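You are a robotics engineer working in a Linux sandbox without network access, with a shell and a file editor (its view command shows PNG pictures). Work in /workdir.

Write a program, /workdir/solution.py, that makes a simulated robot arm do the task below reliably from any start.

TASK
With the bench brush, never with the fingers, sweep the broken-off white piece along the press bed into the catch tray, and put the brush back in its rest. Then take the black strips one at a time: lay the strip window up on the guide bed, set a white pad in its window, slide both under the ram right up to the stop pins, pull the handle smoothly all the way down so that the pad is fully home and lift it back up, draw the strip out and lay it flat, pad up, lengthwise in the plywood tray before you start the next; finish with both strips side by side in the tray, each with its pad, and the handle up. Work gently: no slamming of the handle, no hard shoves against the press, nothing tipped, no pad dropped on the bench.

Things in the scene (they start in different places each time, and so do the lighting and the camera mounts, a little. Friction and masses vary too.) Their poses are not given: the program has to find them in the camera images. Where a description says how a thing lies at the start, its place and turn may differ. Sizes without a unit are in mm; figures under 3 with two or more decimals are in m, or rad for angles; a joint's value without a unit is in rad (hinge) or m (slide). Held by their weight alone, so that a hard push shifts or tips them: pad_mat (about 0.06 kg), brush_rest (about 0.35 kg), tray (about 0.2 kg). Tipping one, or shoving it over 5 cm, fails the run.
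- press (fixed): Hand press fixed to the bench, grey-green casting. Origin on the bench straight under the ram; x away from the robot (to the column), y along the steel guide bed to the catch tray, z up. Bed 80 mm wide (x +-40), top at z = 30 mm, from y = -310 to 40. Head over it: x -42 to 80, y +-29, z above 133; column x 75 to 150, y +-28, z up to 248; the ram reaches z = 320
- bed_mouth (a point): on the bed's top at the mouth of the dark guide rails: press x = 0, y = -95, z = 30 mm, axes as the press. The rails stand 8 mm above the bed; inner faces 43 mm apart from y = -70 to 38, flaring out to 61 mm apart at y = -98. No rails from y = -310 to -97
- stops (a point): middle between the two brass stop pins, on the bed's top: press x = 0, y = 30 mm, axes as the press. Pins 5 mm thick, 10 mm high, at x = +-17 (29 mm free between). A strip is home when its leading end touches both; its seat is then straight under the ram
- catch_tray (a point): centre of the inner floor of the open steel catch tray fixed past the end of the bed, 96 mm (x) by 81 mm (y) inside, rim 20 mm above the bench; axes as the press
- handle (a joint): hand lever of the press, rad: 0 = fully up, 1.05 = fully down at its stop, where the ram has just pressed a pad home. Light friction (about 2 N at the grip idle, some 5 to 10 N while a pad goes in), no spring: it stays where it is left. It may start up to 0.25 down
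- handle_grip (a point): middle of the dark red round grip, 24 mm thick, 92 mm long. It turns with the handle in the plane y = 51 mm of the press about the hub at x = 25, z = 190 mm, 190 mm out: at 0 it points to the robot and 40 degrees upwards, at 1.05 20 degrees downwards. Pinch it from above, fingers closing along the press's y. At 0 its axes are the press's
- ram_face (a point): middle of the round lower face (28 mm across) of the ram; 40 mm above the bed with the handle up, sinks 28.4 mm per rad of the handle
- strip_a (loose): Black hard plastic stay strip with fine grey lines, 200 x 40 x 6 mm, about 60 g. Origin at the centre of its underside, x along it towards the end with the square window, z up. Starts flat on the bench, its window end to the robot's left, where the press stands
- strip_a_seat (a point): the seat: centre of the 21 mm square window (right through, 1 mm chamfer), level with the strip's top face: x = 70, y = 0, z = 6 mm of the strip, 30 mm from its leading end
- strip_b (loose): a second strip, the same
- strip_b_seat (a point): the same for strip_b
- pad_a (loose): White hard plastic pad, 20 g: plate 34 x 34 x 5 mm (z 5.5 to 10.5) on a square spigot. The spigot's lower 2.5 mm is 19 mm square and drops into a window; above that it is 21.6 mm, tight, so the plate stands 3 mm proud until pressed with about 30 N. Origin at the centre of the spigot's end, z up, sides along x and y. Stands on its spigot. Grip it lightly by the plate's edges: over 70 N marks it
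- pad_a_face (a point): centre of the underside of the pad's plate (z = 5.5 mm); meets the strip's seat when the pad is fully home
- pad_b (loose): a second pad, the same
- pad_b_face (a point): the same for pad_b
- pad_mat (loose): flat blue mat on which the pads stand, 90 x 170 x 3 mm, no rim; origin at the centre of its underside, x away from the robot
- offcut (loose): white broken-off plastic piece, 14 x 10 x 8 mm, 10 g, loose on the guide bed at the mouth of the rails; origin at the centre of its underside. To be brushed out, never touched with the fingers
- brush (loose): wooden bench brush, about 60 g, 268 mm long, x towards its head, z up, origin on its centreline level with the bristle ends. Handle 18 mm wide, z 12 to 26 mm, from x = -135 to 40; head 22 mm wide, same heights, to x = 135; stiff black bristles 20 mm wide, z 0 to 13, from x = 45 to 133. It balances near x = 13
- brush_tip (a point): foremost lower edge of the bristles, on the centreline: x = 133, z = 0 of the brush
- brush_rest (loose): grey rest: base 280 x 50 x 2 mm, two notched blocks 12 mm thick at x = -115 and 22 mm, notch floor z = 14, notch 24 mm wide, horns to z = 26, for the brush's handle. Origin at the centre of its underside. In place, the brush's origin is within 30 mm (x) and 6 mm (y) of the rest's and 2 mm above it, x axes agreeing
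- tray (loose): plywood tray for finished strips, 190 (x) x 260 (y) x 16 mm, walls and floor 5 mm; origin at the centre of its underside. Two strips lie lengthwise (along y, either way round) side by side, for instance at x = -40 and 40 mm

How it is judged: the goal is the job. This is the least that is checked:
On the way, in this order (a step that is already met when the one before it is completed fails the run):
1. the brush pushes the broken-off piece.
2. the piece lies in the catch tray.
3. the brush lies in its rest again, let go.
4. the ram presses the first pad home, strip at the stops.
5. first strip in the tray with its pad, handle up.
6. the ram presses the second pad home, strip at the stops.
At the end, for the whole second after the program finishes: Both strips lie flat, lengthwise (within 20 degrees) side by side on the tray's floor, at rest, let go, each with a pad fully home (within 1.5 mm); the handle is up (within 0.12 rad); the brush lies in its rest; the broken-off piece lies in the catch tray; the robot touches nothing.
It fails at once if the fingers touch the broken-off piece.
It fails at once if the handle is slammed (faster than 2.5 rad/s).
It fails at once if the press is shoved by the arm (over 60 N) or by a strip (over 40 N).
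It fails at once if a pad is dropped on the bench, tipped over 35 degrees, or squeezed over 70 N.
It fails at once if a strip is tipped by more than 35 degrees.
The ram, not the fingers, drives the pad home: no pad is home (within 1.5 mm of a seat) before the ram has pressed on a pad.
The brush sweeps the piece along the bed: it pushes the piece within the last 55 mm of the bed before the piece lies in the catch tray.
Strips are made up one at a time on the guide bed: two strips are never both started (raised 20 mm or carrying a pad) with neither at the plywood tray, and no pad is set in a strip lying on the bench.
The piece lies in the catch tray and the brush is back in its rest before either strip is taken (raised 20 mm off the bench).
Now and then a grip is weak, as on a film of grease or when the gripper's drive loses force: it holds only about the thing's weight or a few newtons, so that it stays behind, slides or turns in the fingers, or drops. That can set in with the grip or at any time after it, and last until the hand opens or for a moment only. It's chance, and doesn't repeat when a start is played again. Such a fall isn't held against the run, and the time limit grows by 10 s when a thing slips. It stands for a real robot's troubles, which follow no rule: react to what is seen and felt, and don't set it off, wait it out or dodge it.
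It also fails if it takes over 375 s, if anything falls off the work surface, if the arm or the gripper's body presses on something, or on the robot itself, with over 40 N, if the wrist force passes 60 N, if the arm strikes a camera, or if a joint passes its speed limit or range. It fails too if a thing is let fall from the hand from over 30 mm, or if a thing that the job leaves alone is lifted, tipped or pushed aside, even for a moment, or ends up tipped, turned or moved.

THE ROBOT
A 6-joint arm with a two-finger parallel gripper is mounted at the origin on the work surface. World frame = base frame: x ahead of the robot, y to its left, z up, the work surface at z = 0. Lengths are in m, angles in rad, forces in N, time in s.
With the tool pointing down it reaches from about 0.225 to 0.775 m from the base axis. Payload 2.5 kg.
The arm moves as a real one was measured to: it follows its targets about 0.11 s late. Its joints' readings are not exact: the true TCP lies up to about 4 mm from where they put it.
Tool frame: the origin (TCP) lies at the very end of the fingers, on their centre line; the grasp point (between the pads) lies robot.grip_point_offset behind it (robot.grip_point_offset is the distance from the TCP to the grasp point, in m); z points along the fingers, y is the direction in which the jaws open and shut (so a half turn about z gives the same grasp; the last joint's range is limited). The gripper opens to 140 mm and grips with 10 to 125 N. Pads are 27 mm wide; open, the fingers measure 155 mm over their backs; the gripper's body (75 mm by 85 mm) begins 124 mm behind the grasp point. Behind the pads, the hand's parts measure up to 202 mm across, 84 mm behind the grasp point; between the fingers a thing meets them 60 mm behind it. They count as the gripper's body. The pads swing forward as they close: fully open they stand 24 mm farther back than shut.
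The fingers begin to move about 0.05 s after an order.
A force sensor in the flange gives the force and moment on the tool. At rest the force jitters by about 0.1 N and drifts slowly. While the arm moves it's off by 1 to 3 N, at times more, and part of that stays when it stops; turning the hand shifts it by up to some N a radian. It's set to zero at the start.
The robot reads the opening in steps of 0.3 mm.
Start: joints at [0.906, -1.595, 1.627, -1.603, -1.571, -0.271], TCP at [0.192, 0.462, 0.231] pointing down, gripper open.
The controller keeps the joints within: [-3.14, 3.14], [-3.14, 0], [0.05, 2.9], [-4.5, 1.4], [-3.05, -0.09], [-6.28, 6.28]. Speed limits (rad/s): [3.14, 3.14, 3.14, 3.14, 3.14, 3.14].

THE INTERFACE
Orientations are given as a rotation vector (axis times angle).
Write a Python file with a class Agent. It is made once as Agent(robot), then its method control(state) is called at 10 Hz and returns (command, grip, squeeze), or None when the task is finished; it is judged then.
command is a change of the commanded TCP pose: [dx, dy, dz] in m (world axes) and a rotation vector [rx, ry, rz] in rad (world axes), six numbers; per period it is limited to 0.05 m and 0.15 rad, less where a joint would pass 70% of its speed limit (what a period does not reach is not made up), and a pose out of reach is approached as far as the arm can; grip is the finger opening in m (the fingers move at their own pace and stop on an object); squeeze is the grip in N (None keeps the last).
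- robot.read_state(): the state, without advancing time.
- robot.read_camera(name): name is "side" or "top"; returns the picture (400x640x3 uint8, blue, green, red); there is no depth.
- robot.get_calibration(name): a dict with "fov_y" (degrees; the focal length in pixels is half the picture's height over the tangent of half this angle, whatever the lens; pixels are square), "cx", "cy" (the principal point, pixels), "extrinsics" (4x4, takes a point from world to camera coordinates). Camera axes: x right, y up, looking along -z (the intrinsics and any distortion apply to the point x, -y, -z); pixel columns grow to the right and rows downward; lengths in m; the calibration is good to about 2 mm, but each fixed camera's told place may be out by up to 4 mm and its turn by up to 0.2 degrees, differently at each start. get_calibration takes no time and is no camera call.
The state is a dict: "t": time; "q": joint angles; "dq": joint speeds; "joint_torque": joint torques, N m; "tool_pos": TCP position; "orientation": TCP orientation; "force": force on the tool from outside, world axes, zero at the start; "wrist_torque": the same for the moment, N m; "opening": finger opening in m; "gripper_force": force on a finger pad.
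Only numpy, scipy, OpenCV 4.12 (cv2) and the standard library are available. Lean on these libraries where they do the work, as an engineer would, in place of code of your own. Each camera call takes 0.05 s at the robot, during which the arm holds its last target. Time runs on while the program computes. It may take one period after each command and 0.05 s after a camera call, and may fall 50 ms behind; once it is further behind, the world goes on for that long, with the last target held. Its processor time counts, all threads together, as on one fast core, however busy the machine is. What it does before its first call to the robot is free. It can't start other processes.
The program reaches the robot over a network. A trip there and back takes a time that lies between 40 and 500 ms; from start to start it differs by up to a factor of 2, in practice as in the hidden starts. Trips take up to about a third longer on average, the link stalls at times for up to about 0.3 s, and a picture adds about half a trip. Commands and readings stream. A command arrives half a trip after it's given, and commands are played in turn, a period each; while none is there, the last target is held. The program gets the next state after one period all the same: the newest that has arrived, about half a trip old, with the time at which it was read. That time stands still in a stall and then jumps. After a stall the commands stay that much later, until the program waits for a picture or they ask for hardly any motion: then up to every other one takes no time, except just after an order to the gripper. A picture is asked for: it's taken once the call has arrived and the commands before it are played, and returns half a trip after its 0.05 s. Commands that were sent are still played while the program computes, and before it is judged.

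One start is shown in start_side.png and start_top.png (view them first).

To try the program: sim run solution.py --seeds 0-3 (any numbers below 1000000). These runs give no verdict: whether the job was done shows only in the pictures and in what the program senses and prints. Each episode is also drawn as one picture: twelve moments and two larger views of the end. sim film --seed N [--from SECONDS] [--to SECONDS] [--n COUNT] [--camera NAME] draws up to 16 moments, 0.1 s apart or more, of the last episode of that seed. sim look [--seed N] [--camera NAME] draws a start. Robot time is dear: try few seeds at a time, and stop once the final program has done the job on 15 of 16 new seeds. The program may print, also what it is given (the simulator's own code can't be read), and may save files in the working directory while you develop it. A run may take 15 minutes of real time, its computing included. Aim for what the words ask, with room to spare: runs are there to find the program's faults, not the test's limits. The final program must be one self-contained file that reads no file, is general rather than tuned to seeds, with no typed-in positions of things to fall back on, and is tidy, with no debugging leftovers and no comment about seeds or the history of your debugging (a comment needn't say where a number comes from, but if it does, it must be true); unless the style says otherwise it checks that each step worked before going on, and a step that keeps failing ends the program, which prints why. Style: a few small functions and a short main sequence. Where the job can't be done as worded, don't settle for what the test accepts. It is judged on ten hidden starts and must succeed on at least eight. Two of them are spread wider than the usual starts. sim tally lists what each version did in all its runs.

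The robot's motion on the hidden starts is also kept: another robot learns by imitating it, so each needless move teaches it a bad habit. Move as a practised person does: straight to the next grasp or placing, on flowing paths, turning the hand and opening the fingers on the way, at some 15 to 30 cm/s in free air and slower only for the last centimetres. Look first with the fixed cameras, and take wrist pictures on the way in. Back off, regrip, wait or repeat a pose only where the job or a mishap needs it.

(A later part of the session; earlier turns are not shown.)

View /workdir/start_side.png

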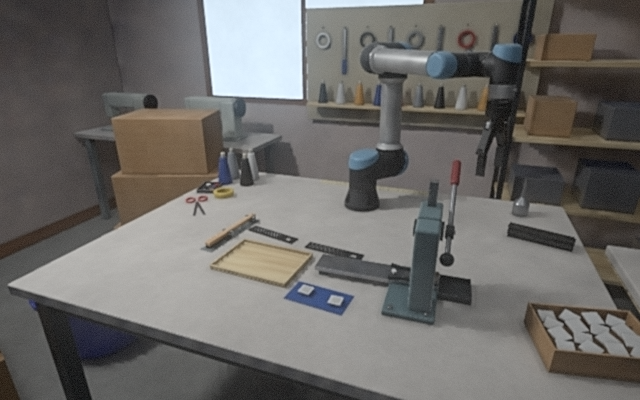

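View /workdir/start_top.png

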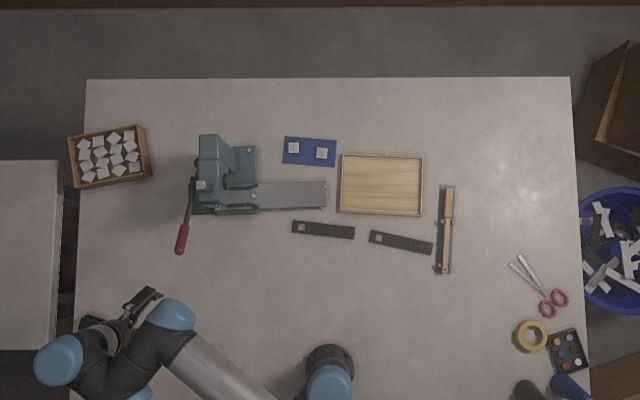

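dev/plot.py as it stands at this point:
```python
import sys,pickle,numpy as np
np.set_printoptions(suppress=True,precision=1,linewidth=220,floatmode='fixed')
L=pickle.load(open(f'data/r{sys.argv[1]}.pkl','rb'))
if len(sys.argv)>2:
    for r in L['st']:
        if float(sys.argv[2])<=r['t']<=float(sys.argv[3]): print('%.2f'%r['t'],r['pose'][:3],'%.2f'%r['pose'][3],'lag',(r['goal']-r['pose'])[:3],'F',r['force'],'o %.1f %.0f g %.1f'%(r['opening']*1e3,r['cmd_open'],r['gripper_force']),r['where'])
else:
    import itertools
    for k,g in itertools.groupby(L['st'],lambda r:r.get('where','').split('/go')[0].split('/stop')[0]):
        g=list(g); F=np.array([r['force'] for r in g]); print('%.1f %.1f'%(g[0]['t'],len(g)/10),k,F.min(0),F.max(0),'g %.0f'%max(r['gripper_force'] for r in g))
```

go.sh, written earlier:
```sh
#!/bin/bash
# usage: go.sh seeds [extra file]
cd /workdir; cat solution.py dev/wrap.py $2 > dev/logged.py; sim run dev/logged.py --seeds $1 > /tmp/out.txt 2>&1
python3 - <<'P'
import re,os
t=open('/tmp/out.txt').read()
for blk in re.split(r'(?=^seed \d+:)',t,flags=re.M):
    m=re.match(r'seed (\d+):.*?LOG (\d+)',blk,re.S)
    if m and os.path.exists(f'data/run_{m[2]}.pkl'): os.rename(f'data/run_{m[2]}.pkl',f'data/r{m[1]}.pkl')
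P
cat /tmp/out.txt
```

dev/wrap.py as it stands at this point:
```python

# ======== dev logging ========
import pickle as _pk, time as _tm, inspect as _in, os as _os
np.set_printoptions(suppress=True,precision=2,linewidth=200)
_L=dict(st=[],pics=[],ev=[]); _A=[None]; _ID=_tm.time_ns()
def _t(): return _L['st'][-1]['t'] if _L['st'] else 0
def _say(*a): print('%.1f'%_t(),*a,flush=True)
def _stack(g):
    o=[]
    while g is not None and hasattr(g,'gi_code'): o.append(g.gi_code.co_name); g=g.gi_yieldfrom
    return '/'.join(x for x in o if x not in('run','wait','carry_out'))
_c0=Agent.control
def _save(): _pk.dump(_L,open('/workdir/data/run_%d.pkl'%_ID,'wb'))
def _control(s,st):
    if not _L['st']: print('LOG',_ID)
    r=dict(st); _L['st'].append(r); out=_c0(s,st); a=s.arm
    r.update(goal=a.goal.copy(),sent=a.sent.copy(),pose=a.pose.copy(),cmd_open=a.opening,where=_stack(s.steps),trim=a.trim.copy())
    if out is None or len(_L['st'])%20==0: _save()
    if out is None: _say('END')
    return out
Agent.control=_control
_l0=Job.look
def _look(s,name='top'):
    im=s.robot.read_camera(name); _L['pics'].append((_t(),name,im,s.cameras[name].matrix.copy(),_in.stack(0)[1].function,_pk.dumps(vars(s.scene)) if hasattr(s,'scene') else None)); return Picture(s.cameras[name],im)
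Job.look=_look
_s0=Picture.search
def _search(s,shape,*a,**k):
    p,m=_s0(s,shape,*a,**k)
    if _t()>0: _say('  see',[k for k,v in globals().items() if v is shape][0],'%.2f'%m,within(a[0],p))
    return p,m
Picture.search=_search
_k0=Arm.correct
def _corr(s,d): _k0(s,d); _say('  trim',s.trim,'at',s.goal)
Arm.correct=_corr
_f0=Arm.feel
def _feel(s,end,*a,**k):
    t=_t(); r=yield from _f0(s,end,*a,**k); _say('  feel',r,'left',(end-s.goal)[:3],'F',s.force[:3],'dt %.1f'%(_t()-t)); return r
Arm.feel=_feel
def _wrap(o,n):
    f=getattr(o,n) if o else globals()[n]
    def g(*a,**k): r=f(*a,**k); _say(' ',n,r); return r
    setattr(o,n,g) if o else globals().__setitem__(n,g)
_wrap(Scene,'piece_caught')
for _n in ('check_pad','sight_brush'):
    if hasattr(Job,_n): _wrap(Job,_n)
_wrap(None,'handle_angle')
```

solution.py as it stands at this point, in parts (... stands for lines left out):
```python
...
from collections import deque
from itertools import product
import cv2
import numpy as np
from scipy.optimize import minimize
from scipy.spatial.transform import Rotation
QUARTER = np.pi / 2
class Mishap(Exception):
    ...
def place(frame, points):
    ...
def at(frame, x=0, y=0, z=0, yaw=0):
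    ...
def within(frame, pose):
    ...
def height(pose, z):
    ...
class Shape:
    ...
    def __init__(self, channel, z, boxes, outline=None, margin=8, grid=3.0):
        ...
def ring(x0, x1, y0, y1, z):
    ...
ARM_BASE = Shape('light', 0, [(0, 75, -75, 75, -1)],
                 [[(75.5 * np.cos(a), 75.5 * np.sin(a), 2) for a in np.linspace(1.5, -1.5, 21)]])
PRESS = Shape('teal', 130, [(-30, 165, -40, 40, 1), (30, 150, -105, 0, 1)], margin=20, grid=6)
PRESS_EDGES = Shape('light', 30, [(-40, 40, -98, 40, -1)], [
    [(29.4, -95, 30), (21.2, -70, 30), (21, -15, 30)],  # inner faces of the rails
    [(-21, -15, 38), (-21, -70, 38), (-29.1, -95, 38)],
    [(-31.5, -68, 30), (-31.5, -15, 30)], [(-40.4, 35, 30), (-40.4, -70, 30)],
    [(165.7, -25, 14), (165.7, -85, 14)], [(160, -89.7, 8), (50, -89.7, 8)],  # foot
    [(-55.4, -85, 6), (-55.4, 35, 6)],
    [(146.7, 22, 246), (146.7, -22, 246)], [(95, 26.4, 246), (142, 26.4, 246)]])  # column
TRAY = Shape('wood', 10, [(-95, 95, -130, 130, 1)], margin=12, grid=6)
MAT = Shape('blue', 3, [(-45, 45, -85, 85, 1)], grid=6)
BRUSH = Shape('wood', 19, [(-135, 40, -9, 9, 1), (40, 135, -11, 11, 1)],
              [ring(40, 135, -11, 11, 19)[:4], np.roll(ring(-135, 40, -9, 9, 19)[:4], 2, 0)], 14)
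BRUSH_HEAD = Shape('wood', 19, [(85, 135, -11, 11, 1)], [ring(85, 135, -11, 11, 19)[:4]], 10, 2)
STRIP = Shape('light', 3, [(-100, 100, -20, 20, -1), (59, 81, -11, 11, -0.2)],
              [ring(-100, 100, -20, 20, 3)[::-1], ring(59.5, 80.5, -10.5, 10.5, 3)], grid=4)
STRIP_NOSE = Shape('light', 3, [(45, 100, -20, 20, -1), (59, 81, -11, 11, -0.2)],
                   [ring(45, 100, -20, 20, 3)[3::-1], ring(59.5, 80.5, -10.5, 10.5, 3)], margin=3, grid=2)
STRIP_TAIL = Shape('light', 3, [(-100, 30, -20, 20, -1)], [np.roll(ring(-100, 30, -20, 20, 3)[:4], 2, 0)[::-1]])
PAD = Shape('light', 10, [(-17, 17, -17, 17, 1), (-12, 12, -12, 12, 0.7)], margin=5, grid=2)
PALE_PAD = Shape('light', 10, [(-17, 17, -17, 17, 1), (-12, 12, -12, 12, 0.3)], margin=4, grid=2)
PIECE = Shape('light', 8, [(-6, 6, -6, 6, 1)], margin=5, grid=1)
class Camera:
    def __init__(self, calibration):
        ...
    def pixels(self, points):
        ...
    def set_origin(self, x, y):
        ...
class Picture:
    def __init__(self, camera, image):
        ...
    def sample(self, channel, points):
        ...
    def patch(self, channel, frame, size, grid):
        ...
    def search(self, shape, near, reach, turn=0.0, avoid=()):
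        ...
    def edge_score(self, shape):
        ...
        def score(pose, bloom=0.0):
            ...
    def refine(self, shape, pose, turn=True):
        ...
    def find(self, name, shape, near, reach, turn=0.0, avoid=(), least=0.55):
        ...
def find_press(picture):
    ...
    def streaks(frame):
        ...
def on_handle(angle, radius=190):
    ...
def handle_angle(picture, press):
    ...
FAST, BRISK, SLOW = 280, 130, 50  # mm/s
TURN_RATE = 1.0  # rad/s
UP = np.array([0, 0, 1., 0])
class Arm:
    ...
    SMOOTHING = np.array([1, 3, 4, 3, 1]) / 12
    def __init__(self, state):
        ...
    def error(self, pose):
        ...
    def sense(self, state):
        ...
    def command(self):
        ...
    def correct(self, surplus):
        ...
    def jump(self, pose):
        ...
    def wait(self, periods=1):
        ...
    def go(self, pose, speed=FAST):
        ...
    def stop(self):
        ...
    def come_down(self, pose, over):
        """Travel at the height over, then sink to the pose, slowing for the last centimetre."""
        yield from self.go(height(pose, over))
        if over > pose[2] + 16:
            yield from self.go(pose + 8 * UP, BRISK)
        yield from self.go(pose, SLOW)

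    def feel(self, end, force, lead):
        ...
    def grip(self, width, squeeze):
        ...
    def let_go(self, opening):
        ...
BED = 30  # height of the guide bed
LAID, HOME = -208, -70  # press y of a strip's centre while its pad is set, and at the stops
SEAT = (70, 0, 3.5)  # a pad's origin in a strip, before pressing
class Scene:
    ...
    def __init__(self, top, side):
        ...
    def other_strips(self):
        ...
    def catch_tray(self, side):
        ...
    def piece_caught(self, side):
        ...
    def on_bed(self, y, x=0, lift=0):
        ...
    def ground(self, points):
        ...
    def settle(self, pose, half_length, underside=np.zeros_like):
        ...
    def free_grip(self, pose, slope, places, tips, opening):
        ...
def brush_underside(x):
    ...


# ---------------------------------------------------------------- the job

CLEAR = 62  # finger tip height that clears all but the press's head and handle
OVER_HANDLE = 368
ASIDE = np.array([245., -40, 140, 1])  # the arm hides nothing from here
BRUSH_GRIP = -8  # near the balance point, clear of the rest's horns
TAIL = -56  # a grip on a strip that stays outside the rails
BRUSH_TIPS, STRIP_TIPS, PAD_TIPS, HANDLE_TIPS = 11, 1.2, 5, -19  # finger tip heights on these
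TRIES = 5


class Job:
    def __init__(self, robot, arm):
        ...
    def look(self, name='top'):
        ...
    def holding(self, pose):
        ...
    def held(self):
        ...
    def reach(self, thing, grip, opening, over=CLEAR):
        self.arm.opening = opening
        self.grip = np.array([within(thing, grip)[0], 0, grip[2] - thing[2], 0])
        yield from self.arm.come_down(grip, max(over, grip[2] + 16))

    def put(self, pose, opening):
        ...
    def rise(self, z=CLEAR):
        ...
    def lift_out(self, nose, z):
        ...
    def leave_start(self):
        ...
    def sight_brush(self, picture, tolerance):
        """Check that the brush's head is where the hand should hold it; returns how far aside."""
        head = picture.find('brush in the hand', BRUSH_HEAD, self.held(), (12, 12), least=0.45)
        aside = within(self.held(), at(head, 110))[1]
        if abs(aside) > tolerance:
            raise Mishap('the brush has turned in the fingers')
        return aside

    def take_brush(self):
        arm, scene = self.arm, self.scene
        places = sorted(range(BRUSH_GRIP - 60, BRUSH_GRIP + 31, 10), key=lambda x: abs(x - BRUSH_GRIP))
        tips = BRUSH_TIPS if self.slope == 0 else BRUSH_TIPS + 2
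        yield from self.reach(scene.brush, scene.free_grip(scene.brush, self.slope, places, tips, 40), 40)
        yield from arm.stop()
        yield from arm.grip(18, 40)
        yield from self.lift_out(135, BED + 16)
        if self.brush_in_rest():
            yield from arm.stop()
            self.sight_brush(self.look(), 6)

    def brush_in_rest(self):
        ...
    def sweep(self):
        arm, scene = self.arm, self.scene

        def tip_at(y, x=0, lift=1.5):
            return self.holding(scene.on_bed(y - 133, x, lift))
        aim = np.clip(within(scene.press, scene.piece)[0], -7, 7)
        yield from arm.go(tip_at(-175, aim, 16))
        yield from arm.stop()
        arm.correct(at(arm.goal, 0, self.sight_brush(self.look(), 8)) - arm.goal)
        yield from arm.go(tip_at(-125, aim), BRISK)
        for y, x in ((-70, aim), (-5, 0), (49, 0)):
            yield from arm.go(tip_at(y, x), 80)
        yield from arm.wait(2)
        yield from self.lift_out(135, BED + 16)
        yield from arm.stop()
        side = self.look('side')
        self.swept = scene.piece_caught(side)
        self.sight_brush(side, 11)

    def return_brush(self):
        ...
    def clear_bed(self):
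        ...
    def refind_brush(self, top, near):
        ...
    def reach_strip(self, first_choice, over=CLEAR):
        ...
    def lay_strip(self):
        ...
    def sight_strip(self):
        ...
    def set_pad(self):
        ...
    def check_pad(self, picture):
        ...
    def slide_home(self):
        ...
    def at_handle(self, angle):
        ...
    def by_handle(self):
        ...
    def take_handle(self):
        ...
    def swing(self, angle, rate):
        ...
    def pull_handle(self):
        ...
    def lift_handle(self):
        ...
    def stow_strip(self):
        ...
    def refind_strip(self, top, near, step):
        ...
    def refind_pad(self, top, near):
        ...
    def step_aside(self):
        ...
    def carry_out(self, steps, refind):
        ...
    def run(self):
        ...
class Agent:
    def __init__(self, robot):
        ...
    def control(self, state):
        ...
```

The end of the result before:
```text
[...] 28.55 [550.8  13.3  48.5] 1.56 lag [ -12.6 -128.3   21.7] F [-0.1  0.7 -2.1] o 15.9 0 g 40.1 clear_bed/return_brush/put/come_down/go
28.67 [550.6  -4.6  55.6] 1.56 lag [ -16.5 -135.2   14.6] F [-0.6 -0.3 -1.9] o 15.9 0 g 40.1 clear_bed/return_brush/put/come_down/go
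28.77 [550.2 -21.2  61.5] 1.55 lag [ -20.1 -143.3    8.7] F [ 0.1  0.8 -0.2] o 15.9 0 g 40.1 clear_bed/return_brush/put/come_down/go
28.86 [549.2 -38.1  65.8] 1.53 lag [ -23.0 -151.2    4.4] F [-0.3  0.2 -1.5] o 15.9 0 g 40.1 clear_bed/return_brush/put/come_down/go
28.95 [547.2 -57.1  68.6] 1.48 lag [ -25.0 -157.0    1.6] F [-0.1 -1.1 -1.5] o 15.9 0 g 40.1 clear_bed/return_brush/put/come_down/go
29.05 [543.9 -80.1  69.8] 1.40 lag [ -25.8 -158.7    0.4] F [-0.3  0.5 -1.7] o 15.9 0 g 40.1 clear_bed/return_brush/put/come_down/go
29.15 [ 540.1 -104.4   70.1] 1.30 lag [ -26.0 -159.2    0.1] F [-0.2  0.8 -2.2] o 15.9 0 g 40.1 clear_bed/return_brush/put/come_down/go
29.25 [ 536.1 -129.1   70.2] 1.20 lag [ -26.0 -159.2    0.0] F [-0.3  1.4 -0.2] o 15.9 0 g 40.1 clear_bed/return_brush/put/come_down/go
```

```bash
cd /workdir; python3 - <<'E'
s=open('solution.py').read()
s=s.replace("""        if over > pose[2] + 16:
            yield from self.go(pose + 8 * UP, BRISK)
        yield from self.go(pose, SLOW)
""","""        speed = np.clip(3.3 * (over - pose[2]), 30, FAST)
        if speed > SLOW:
            yield from self.go(pose + 10 * UP, speed)
        yield from self.go(pose, min(speed, SLOW))
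""")
s=s.replace("max(over, grip[2] + 16)","max(over, grip[2] + 22)").replace("BRUSH_GRIP = -8 ","BRUSH_GRIP = -12 ")
s=s.replace("""        places = sorted(range(BRUSH_GRIP - 60, BRUSH_GRIP + 31, 10), key=lambda x: abs(x - BRUSH_GRIP))
        tips = BRUSH_TIPS if self.slope == 0 else BRUSH_TIPS + 2
        yield from self.reach(scene.brush, scene.free_grip(scene.brush, self.slope, places, tips, 40), 40)
""","""        places = range(BRUSH_GRIP if self.brush_in_rest() else BRUSH_GRIP - 14, -85, -10)
        grip = scene.free_grip(scene.brush, self.slope, places, BRUSH_TIPS, 40)
        yield from self.reach(scene.brush, grip, 40, max(CLEAR, grip[2] + 40))
""").replace("arm.grip(18, 40)","arm.grip(18, 22)").replace("self.held(), (12, 12), least=0.45)","self.held(), (20, 20), least=0.45)").replace("self.sight_brush(side, 11)","self.sight_brush(side, 16)")
open('solution.py','w').write(s)
w=open('dev/wrap.py').read()
w=w.replace("if out is None or len(_L['st'])%20==0: _save()","""if a.held and a.pinch<.7*a.squeeze and not _A[0] and _L['st'][-2]['gripper_force']>.7*a.squeeze: _say('  WEAK',a.pinch,r['where'])
    if out is None or len(_L['st'])%50==0 or np.linalg.norm(st['force'])>35: _save()""")
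w+='''
_r0=Picture.find
def _find(s,name,shape,near,*a,**k):
    p=_r0(s,name,shape,near,*a,**k)
    if _t()>0: _say('    fit',name,within(near,p))
    return p
Picture.find=_find
'''
open('dev/wrap.py','w').write(w)
E
dev/go.sh 3-4; python3 dev/plot.py 3
```

```text
seed 3: ran (120.4 s, 0.97 s of it while the program computed)
  peaks (forces smoothed over 0.04 s; joint_speed as a share of its limit): {'wrist_N': 47.19, 'joint_speed': 0.36}
  printed:
    LOG 1799215798353571131
    0.0   handle_angle 0.1699999999999999
    7.1   see BRUSH_HEAD 0.75 [-2.  0.  0.  0.]
    7.1     fit brush in the hand [-3.93 -6.86  0.    0.06]
    7.1   sight_brush -0.13618017167376617
    9.5   see BRUSH_HEAD 0.77 [-4.  2.  0.  0.]
    9.5     fit brush in the hand [-5.33 -1.07  0.    0.01]
    9.5   sight_brush 0.2632025124846337
    9.5   trim [0.26 0.   0.   0.  ] at [546.48 -53.92  57.     1.58]
    11.0   WEAK 9.839248806238174 clear_bed/sweep/go
    14.1   piece_caught True
    14.1   see BRUSH_HEAD 0.28 [-16.   4.   0.   0.]
    clear_bed: cannot see the brush in the hand
    17.6   see BRUSH 0.64 [35.98 -1.08  0.   -0.03]
    17.6     fit brush [12.45 -1.69  0.   -0.01]
    17.6   see BRUSH 0.59 [6. 3. 0. 0.]
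    17.6     fit brush [ 0.39  1.36  0.   -0.  ]
    24.2   see BRUSH_HEAD 0.54 [-14.  -4.   0.   0.]
    24.2     fit brush in its rest [-27.5   -4.77   0.    -0.01]
    clear_bed: the brush is not in its rest
    27.5   see BRUSH 0.85 [-27.  -0.   0.   0.]
    27.5     fit brush [-25.28   0.51   0.    -0.02]
    27.5   see BRUSH 0.85 [-0. -3.  0.  0.]
    27.5     fit brush [ 0.22 -1.53  0.   -0.  ]
    31.4   WEAK 6.791405752301216 clear_bed/take_brush/lift_out/rise/go
    clear_bed: it slipped out of the fingers
    34.6   see BRUSH 0.84 [-3.  0.  0.  0.]
    34.6     fit brush [-1.05  0.35  0.   -0.02]
    34.6   see BRUSH 0.84 [0. 0. 0. 0.]
    34.6     fit brush [ 0.61 -1.62  0.    0.  ]
    40.2   see BRUSH_HEAD 0.66 [-4.  0.  0.  0.]
    40.2     fit brush in its rest [-3.41  1.33  0.    0.02]
    45.0   feel True left [ 0.    0.   -4.31] F [-3.25  2.15  7.2 ] dt 2.1
    45.0   trim [ 0.26  0.   -0.19  0.  ] at [ 404.15 -231.98   -1.3     1.56]
    50.1   see STRIP_NOSE 0.78 [ 2. -0.  0.  0.]
    54.8   feel True left [ 0.    0.   -0.58] F [-2.91 -0.62  5.86] dt 2.2
    56.6   see PAD 0.88 [ 0. -2.  0.  0.]
    56.6     fit pad on the strip [ 0.83 -3.02  0.    0.01]
    56.6   check_pad [ 0.83 -3.02]
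    61.8   feel True left [-0.03  5.56  0.  ] F [-0.53 -6.67  1.03] dt 2.6
    70.6   feel True left [ 3.65  0.02 -9.79] F [-14.35  -1.12  18.72] dt 3.1
    76.1   handle_angle 0.029999999999999964
    80.1   see PAD 0.84 [ 4. -4.  0.  0.]
    80.1     fit pad on the strip [ 3.28 -4.91  0.    0.03]
    80.1   check_pad [ 3.28 -4.91]
    87.6   see STRIP_NOSE 0.79 [0. 0. 0. 0.]
    92.3   feel True left [ 0.    0.   -0.49] F [-3.3   0.64  6.19] dt 2.5
    94.1   see PAD 0.80 [-2. -4.  0.  0.]
    94.1     fit pad on the strip [-0.59 -4.44  0.    0.02]
    94.1   check_pad [-0.59 -4.44]
    99.3   feel True left [-0.02  4.25  0.  ] F [-0.2  -7.79  0.92] dt 2.7
    108.0   feel True left [  4.19   0.02 -11.24] F [-11.08  -1.07  18.93] dt 2.5
    113.5   handle_angle 0.03999999999999996
    117.5   see PAD 0.84 [ 2. -4.  0.  0.]
    117.5     fit pad on the strip [ 1.71 -3.82  0.    0.05]
    117.5   check_pad [ 1.71 -3.82]
    118.8 END
seed 4: ran (109.16 s, 0.88 s of it while the program computed)
  peaks (forces smoothed over 0.04 s; joint_speed as a share of its limit): {'wrist_N': 42.35, 'joint_speed': 0.36}
  printed:
    LOG 1799215798353277401
    0.0   handle_angle 0.18999999999999986
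    6.9   see BRUSH_HEAD 0.79 [-4. -0.  0.  0.]
    6.9     fit brush in the hand [-5.07 -0.1   0.    0.01]
    6.9   sight_brush 0.6367987095636478
    9.1   see BRUSH_HEAD 0.82 [-4.  0.  0.  0.]
    9.1     fit brush in the hand [-3.75 -0.76  0.    0.01]
    9.1   sight_brush 0.15358153162523963
    9.1   trim [ 0.15 -0.01  0.    0.  ] at [541.44 -80.72  57.     1.53]
    13.6   piece_caught True
    13.6   see BRUSH_HEAD 0.72 [-8. -2.  0.  0.]
    13.6     fit brush in the hand [-5.81 -3.82  0.    0.01]
    13.6   sight_brush -3.045198627826327
    16.8   see BRUSH_HEAD 0.75 [-4. -0.  0.  0.]
    16.8     fit brush in its rest [-4.58 -0.75  0.   -0.  ]
    20.8   feel True left [ 0.    0.   -4.37] F [-0.78  2.89  7.81] dt 1.8
    20.8   trim [ 0.15 -0.01 -0.13  0.  ] at [ 372.   -229.52   -1.3     1.09]
    25.7   see STRIP_NOSE 0.82 [0. 0. 0. 0.]
    25.7   trim [ 0.23 -0.01 -0.13  0.  ] at [703.73 -25.58   8.     1.62]
    29.9   feel True left [ 0.    0.   -0.48] F [-1.86 -0.58  6.17] dt 2.0
    31.7   see PAD 0.59 [-2.  6.  0.  0.]
    31.7     fit pad on the strip [-1.94  2.78  0.    0.04]
    31.7   check_pad [-1.94  2.78]
    32.7   WEAK 5.450533255934715 slide_home/go
    37.3   feel False left [0. 0. 0.] F [ 1.33 -1.41  0.42] dt 3.4
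    slide_home: the strip is not at the stops
    40.2   handle_angle 0.1849999999999999
    40.2   see STRIP_TAIL 0.75 [-12.  -3.   0.   0.]
    40.2     fit strip [-9.2  -2.22  0.   -0.  ]
    40.2   see STRIP_TAIL 0.74 [-3.  3.  0.  0.]
    40.2     fit strip [-1.62  1.67  0.   -0.  ]
    45.3   feel True left [0.1 4.2 0. ] F [ 0.74 -5.59  1.27] dt 2.0
    54.1   feel True left [  4.46  -0.19 -11.96] F [-8.78 21.32 18.82] dt 3.0
    59.6   handle_angle 0.024999999999999974
    63.7   see PAD 0.83 [ 2. -2.  0.  0.]
    63.7     fit pad on the strip [ 1.76 -3.6   0.    0.04]
    63.7   check_pad [ 1.76 -3.6 ]
    71.1   see STRIP_NOSE 0.78 [0. 0. 0. 0.]
    75.4   feel True left [ 0.    0.   -0.63] F [-0.64 -0.9   5.15] dt 2.1
    77.2   see PAD 0.31 [-0. -4.  0.  0.]
    slide_home: cannot see the pad on the strip
    79.9   handle_angle 0.044999999999999964
    79.9   see STRIP_TAIL 0.81 [24. -0.  0.  0.]
    79.9     fit strip [30.49 -1.69  0.   -0.01]
    79.9   see STRIP_TAIL 0.82 [-6.  3.  0.  0.]
    79.9     fit strip [-1.21  1.92  0.    0.  ]
    79.9   see PAD 0.93 [-20.  -2.   0.   0.]
    79.9   see PALE_PAD 0.78 [-20.  -2.   0.   0.]
    79.9   see PALE_PAD 0.77 [-0.  2.  0.  0.]
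    79.9     fit pad [-0.68  2.21  0.   -0.  ]
    84.1   feel True left [ 0.    0.   -4.79] F [-3.69 -0.22  9.97] dt 0.6
    set_pad: the pad did not drop into the window
    86.9   handle_angle 0.044999999999999964
    86.9   see STRIP_TAIL 0.80 [21. -3.  0.  0.]
    86.9     fit strip [22.07 -1.78  0.    0.  ]
    86.9   see STRIP_TAIL 0.82 [-3.  3.  0.  0.]
    86.9     fit strip [-7.11  1.92  0.   -0.  ]
    86.9   see PAD 0.91 [ 2. -2.  0.  0.]
    86.9   see PALE_PAD 0.78 [ 2. -2.  0.  0.]
    86.9   see PALE_PAD 0.75 [-2.  2.  0.  0.]
    86.9     fit pad [-2.01  2.01  0.   -0.02]
    91.9   feel True left [ 0.    0.   -2.23] F [-1.1  -0.32  6.61] dt 1.4
    set_pad: the pad did not drop into the window
    94.7   handle_angle 0.044999999999999964
    94.7   see STRIP_TAIL 0.81 [ 5.81 -3.34  0.   -0.06]
    94.7     fit strip [ 1.38 -2.6   0.   -0.02]
    94.7   see STRIP_TAIL 0.82 [3. 3. 0. 0.]
    94.7     fit strip [-0.75  1.89  0.    0.  ]
    94.7   see PAD 0.92 [ 2. -2.  0.  0.]
    94.7   see PALE_PAD 0.78 [ 2. -2.  0.  0.]
    94.7   see PALE_PAD 0.76 [-2.  2.  0.  0.]
    94.7     fit pad [-1.73  1.98  0.    0.01]
    99.5   feel True left [ 0.    0.   -2.25] F [-1.42 -0.36  5.89] dt 1.4
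    set_pad: the pad did not drop into the window
    102.3   handle_angle 0.044999999999999964
    102.3   see STRIP_TAIL 0.81 [ 9. -3.  0.  0.]
    102.3     fit strip [13.2  -2.06  0.   -0.  ]
    102.3   see STRIP_TAIL 0.82 [-6.  3.  0.  0.]
    102.3     fit strip [-11.02   1.88   0.     0.  ]
    102.3   see PAD 0.92 [ 2. -2.  0.  0.]
    102.3   see PALE_PAD 0.79 [ 2. -2.  0.  0.]
    102.3   see PALE_PAD 0.77 [-2.  2.  0.  0.]
    102.3     fit pad [-2.17  2.28  0.   -0.03]
    107.4   feel True left [ 0.    0.   -2.22] F [-1.01 -0.29  5.99] dt 1.4
    set_pad: the pad did not drop into the window
    Giving up: the pad did not drop into the window
    107.7 END
seed 3 drawn, picture: /workdir/pics/film_40_3.png
seed 4 drawn, picture: /workdir/pics/film_40_4.png
2 run
0.0 3.9 clear_bed/take_brush/reach/come_down [-2.5 -2.3 -2.6] [1.3 2.0 1.2] g 0
5.1 0.5 clear_bed/take_brush [ 0.1 -3.5 -1.6] [ 1.1 -1.8 -0.0] g 0
5.6 0.6 clear_bed/take_brush/grip [ 0.5 -1.5 -1.1] [ 1.0 -1.2 -0.3] g 0
6.2 0.4 clear_bed/take_brush/lift_out/rise [ 0.8 -1.3 -0.9] [ 1.0 -1.0  1.0] g 21
6.6 0.5 clear_bed/take_brush [-0.0 -1.9 -2.5] [ 1.2 -0.6 -1.1] g 21
7.1 4.8 clear_bed/sweep [-1.9 -3.7 -2.3] [1.7 0.3 0.1] g 21
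12.7 0.9 clear_bed/sweep/lift_out [-1.1 -0.6 -1.8] [ 0.3  1.2 -1.0] g 10
13.6 0.5 clear_bed/sweep [-1.2 -0.8 -4.3] [-0.4 -0.2  0.4] g 10
14.1 0.9 step_aside [-2.3 -0.8 -1.7] [-0.2  0.2 -0.5] g 9
15.4 0.3 step_aside/let_go [-0.5 -0.7 -0.6] [-0.4 -0.3  0.3] g 10
15.6 0.4 step_aside/rise [-0.7 -0.5 -0.8] [ 0.2 -0.3  0.5] g 10
16.1 1.6 step_aside [-1.5 -1.2 -3.0] [1.5 1.1 0.5] g 0
17.6 1.6 clear_bed/take_brush/reach/come_down [-1.6 -2.1 -1.3] [0.9 0.9 0.3] g 0
19.8 0.5 clear_bed/take_brush [-0.9 -2.2 -1.8] [1.5 0.6 0.7] g 0
20.3 0.6 clear_bed/take_brush/grip [-1.4 -0.2 -1.2] [-0.7  0.4 -0.8] g 0
20.9 0.5 clear_bed/take_brush/lift_out [-1.1  0.2 -1.3] [-0.4  0.6  0.2] g 21
21.4 2.0 clear_bed/return_brush/put/come_down [-1.9 -2.0 -2.2] [1.1 1.9 0.5] g 21
23.4 0.5 clear_bed/return_brush/put [-0.6 -2.6 -1.9] [ 0.6 -0.4 -0.2] g 21
23.9 0.3 clear_bed/return_brush/put/let_go [-7.2 12.6 35.1] [-5.3 15.8 43.1] g 28
24.2 0.3 step_aside/let_go [-1.1 -1.1 -1.5] [-0.2 -0.8  0.0] g 0
24.9 0.6 step_aside/rise [-0.3 -2.1 -1.4] [ 0.4 -0.8  0.3] g 0
25.4 2.1 step_aside [-0.9 -3.0 -2.6] [ 2.3  1.1 -0.2] g 0
27.5 2.1 clear_bed/take_brush/reach/come_down [-1.1 -2.8 -2.1] [1.8 0.8 0.8] g 0
30.1 0.5 clear_bed/take_brush [ 0.1 -2.8 -1.6] [ 1.0 -2.3  0.5] g 0
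30.6 0.6 clear_bed/take_brush/grip [-0.1 -1.5 -0.4] [ 0.4 -1.1  0.6] g 0
31.2 0.4 clear_bed/take_brush/lift_out/rise [ 0.1 -0.7  0.1] [ 1.1 -0.3  1.9] g 21
31.6 0.3 clear_bed/return_brush/put/come_down [-0.1 -1.7 -2.9] [ 0.7 -0.8 -0.6] g 2
31.9 0.3 step_aside/let_go [-0.3 -2.4 -2.2] [ 0.4 -1.9  1.0] g 0
32.2 0.3 step_aside/rise [-0.8 -1.9 -1.3] [ 0.7 -1.6 -1.2] g 0
32.5 2.1 step_aside [-1.3 -3.5 -2.5] [2.2 0.9 0.5] g 0
34.6 2.1 clear_bed/take_brush/reach/come_down [-1.6 -2.5 -1.5] [1.6 1.1 0.9] g 0
37.2 0.5 clear_bed/take_brush [ 0.8 -2.7 -0.9] [ 1.9 -0.8  0.7] g 0
37.7 0.6 clear_bed/take_brush/grip [-0.8 -2.1 -0.9] [-0.1 -1.1  0.3] g 1
38.4 0.4 clear_bed/take_brush/lift_out/rise [-0.3 -1.0  0.3] [ 0.2 -0.5  1.2] g 21
38.7 0.6 clear_bed/return_brush/put/come_down [-0.8 -2.3 -2.5] [ 0.3 -0.8  0.3] g 21
39.4 0.5 clear_bed/return_brush/put [-0.5 -2.7 -1.5] [ 1.4 -0.7  0.4] g 22
39.9 0.3 clear_bed/return_brush/put/let_go [-4.1 -1.6  0.7] [ 0.7  2.9 15.5] g 23
40.2 0.4 clear_bed/return_brush/rise [-1.0 -2.3 -0.7] [-0.1 -1.8 -0.3] g 0
40.9 2.0 lay_strip/reach_strip/reach/come_down [-1.6 -3.9 -1.8] [1.2 1.3 0.4] g 0
42.9 2.1 lay_strip/reach_strip/_feel/feel [-1.6 -0.7 -1.7] [-0.0  1.6  1.3] g 1
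45.0 0.6 lay_strip/grip [-13.6   0.3  -0.7] [-0.5  7.5 32.2] g 17
45.6 0.4 lay_strip/lift_out/rise [-1.0 -0.0 -1.4] [-0.1  0.9  2.6] g 29
46.0 1.5 lay_strip/put/come_down [-1.5 -2.2 -3.1] [-0.0  1.5 -0.5] g 30
47.5 0.5 lay_strip/put [-0.7 -1.5 -2.6] [ 0.7  1.4 -0.5] g 30
48.0 0.3 lay_strip/put/let_go [-1.3 -0.2 -1.8] [-0.3  0.0 -1.0] g 30
48.3 0.2 lay_strip/rise [-0.5 -0.1 -0.9] [-0.1  0.0 -0.6] g 1
48.5 1.1 set_pad/reach/come_down [-2.6 -1.3 -1.5] [-0.4  1.1  0.2] g 0
49.6 0.5 set_pad [-1.3 -1.0 -1.0] [0.2 0.0 1.1] g 0
50.1 0.6 set_pad/grip [-1.9 -0.4 -0.7] [-0.8  0.1 -0.4] g 0
51.1 0.4 set_pad/rise [-1.0  0.3 -0.5] [-0.7  0.6  0.8] g 15
51.5 1.1 set_pad/come_down [-2.3 -1.3 -2.1] [0.3 1.1 0.3] g 15
52.6 2.2 set_pad/_feel/feel [-1.5 -0.4 -1.3] [0.1 1.4 3.3] g 15
54.8 0.3 set_pad/let_go [-4.2 -0.6  5.9] [-2.9 -0.3  8.5] g 15
55.1 0.1 set_pad/rise [0.4 0.0 1.6] [0.4 0.0 1.6] g 4
55.2 0.9 slide_home/reach_strip/reach/come_down [-1.1 -1.2 -1.6] [0.7 1.7 0.3] g 0
56.1 0.5 slide_home/reach_strip [-0.5 -1.5 -1.6] [0.1 0.3 0.1] g 0
56.6 0.6 slide_home/grip [-2.0 -0.6 -0.5] [-0.1  1.0  2.2] g 3
57.6 1.6 slide_home [-1.3 -2.5 -0.6] [0.8 0.2 1.2] g 12
59.2 2.6 slide_home/_feel/feel [-1.2 -4.7 -0.4] [-0.0 -0.6  1.3] g 12
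61.8 0.3 slide_home/let_go [ -0.8 -10.5   0.9] [-0.5 -6.7  1.6] g 12
62.1 0.3 slide_home/rise [ -0.9 -10.9  -1.2] [-0.0 -0.2  1.0] g 12
62.4 1.7 pull_handle/take_handle [-1.7 -0.8 -1.9] [1.8 0.5 0.7] g 0
64.1 0.7 pull_handle/take_handle/come_down [ 0.2 -3.6 -1.6] [ 2.8 -1.4 -0.0] g 0
64.8 0.5 pull_handle/take_handle [-0.9 -1.9 -1.6] [0.7 0.4 1.4] g 0
65.3 0.6 pull_handle/take_handle/grip [-1.0 -1.7 -1.8] [ 0.3 -1.3 -0.5] g 0
65.9 1.7 pull_handle/swing [-8.0  2.2 -2.5] [1.3 6.2 5.6] g 20
67.5 3.0 pull_handle/_feel/feel [-12.9  -1.0  -0.1] [-1.7  4.2 17.3] g 22
70.6 1.5 lift_handle/swing [-15.1  -1.6  -6.2] [ 3.7  5.7 20.7] g 22
72.1 0.5 lift_handle [ 2.6  5.2 -8.8] [ 5.6  6.3 -5.4] g 20
72.6 0.3 lift_handle/let_go [ 3.3  6.4 -8.6] [ 5.4  7.4 -6.8] g 20
72.9 1.0 lift_handle [-0.2 -2.1 -7.9] [ 4.2  6.7 -0.2] g 20
73.9 1.7 stow_strip/reach_strip/reach/come_down [-0.7 -2.3 -2.5] [3.4 0.8 0.7] g 0
75.6 0.5 stow_strip/reach_strip [-1.2 -1.2 -1.5] [ 0.7 -0.2 -0.0] g 0
76.1 0.6 stow_strip/grip [-0.5  0.1 -0.6] [1.5 0.5 2.2] g 2
77.1 0.8 stow_strip/lift_out [-1.7  0.1  2.8] [0.1 3.8 4.9] g 39
77.9 1.4 stow_strip/put/come_down [-2.8 -1.4 -2.6] [0.0 1.1 0.1] g 39
79.3 0.5 stow_strip/put [-0.6 -1.4 -1.9] [ 0.7  0.3 -0.8] g 39
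79.8 0.3 stow_strip/put/let_go [-0.5 -0.3 -2.1] [-0.1 -0.1 -1.2] g 39
80.1 0.4 stow_strip/rise [-0.6 -0.3 -1.1] [-0.2  0.1 -0.8] g 0
80.9 1.9 lay_strip/reach_strip/reach/come_down [-2.7 -1.5 -2.5] [0.5 1.0 0.6] g 0
82.8 0.5 lay_strip/reach_strip [-2.2 -0.1 -1.6] [1.0 0.9 0.6] g 0
83.2 0.6 lay_strip/grip [-0.6 -0.3 -1.4] [1.0 0.2 0.4] g 1
83.9 0.4 lay_strip/lift_out/rise [-2.6 -0.3  5.1] [-2.5  0.1  5.7] g 29
84.3 0.7 lay_strip/put/come_down [-1.9 -0.9 -2.4] [0.7 0.2 1.6] g 30
85.0 0.5 lay_strip/put [-1.8 -1.8 -1.3] [ 1.2  1.4 -0.5] g 30
85.5 0.3 lay_strip/put/let_go [-0.3 -0.3 -1.7] [ 0.2  0.1 -1.3] g 30
85.8 0.2 lay_strip/rise [-0.1 -0.5 -1.1] [-0.1 -0.2 -0.5] g 30
86.0 1.1 set_pad/reach/come_down [-1.3 -0.6 -1.4] [1.5 0.9 1.2] g 0
87.1 0.5 set_pad [ 0.2 -0.8 -1.6] [1.1 0.0 0.7] g 0
87.6 0.5 set_pad/grip [ 0.2 -0.6 -0.9] [ 0.6 -0.2 -0.0] g 0
88.5 0.4 set_pad/rise [-0.4 -0.3 -0.3] [ 0.8 -0.0  6.7] g 15
88.9 0.9 set_pad/come_down [-0.6 -1.0 -2.9] [1.3 1.1 0.8] g 15
89.8 2.5 set_pad/_feel/feel [-3.1 -0.4 -1.0] [0.1 0.7 2.1] g 15
92.3 0.3 set_pad/let_go [-4.0  0.5  6.2] [-3.3  0.7  7.1] g 16
92.6 0.1 set_pad/rise [-3.6  0.4  6.8] [-3.6  0.4  6.8] g 15
92.7 0.9 slide_home/reach_strip/reach/come_down [-2.2 -0.5 -2.4] [ 0.3  2.2 -0.2] g 0
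93.6 0.5 slide_home/reach_strip [-1.0 -1.7 -0.9] [0.6 0.6 0.1] g 0
94.1 0.5 slide_home/grip [-0.8 -0.2 -0.4] [-0.5  0.4 -0.2] g 0
95.1 1.6 slide_home [-1.6 -2.5 -0.2] [0.1 0.3 1.5] g 12
96.7 2.7 slide_home/_feel/feel [-1.3 -6.3 -0.3] [ 0.2 -1.1  1.4] g 12
99.3 0.3 slide_home/let_go [ -1.0 -11.3   0.8] [-0.2 -7.8  0.9] g 12
99.7 0.3 slide_home/rise [-0.6 -0.7 -0.6] [-0.2  1.7 -0.5] g 0
100.0 1.7 pull_handle/take_handle [-1.2 -1.4 -2.8] [1.6 0.8 0.0] g 0
101.6 0.7 pull_handle/take_handle/come_down [-0.9 -2.9 -1.7] [ 1.0 -0.6  1.7] g 0
102.4 0.5 pull_handle/take_handle [-0.7 -1.4 -2.0] [0.8 0.2 1.6] g 0
102.9 0.6 pull_handle/take_handle/grip [ 0.3 -1.8 -1.2] [ 0.7 -1.0 -0.2] g 0
103.4 2.0 pull_handle/swing [-4.0  2.3 -1.4] [0.9 6.6 5.0] g 20
105.5 2.5 pull_handle/_feel/feel [-10.5  -0.7   0.6] [ 0.6  3.7 17.8] g 22
108.0 1.5 lift_handle/swing [-11.9  -1.4  -6.3] [ 3.5  6.1 20.4] g 22
109.5 0.5 lift_handle [-0.1  5.1 -5.5] [ 1.6  6.3 -4.6] g 20
110.0 0.3 lift_handle/let_go [ 0.6  5.3 -6.4] [ 3.0  5.9 -4.5] g 20
110.3 1.0 lift_handle [-0.6 -2.0 -6.3] [ 2.4  6.5 -0.3] g 20
111.3 1.7 stow_strip/reach_strip/reach/come_down [-1.7 -2.2 -2.1] [1.2 0.8 1.3] g 0
113.0 0.5 stow_strip/reach_strip [-1.0  0.1 -1.5] [0.3 1.8 0.6] g 0
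113.5 0.6 stow_strip/grip [-0.3 -0.1 -0.9] [1.6 0.5 1.1] g 2
114.5 0.8 stow_strip/lift_out [-2.1 -0.3  2.8] [0.0 3.7 4.1] g 39
115.2 1.4 stow_strip/put/come_down [-1.6 -0.5 -2.5] [1.5 5.0 2.6] g 39
116.6 0.5 stow_strip/put [-1.1 -1.4 -1.8] [ 0.3 -0.5  0.5] g 39
117.2 0.3 stow_strip/put/let_go [-0.8 -1.0 -2.2] [ 0.0 -0.3 -1.9] g 39
117.5 0.4 stow_strip/rise [-0.3 -0.2 -1.2] [ 0.1  0.5 -0.1] g 39
118.3 0.5 stop [-0.8 -0.1 -1.1] [ 0.2  0.6 -0.2] g 0
118.8 0.1  [-0.2  1.3 -0.7] [-0.2  1.3 -0.7] g 0
```

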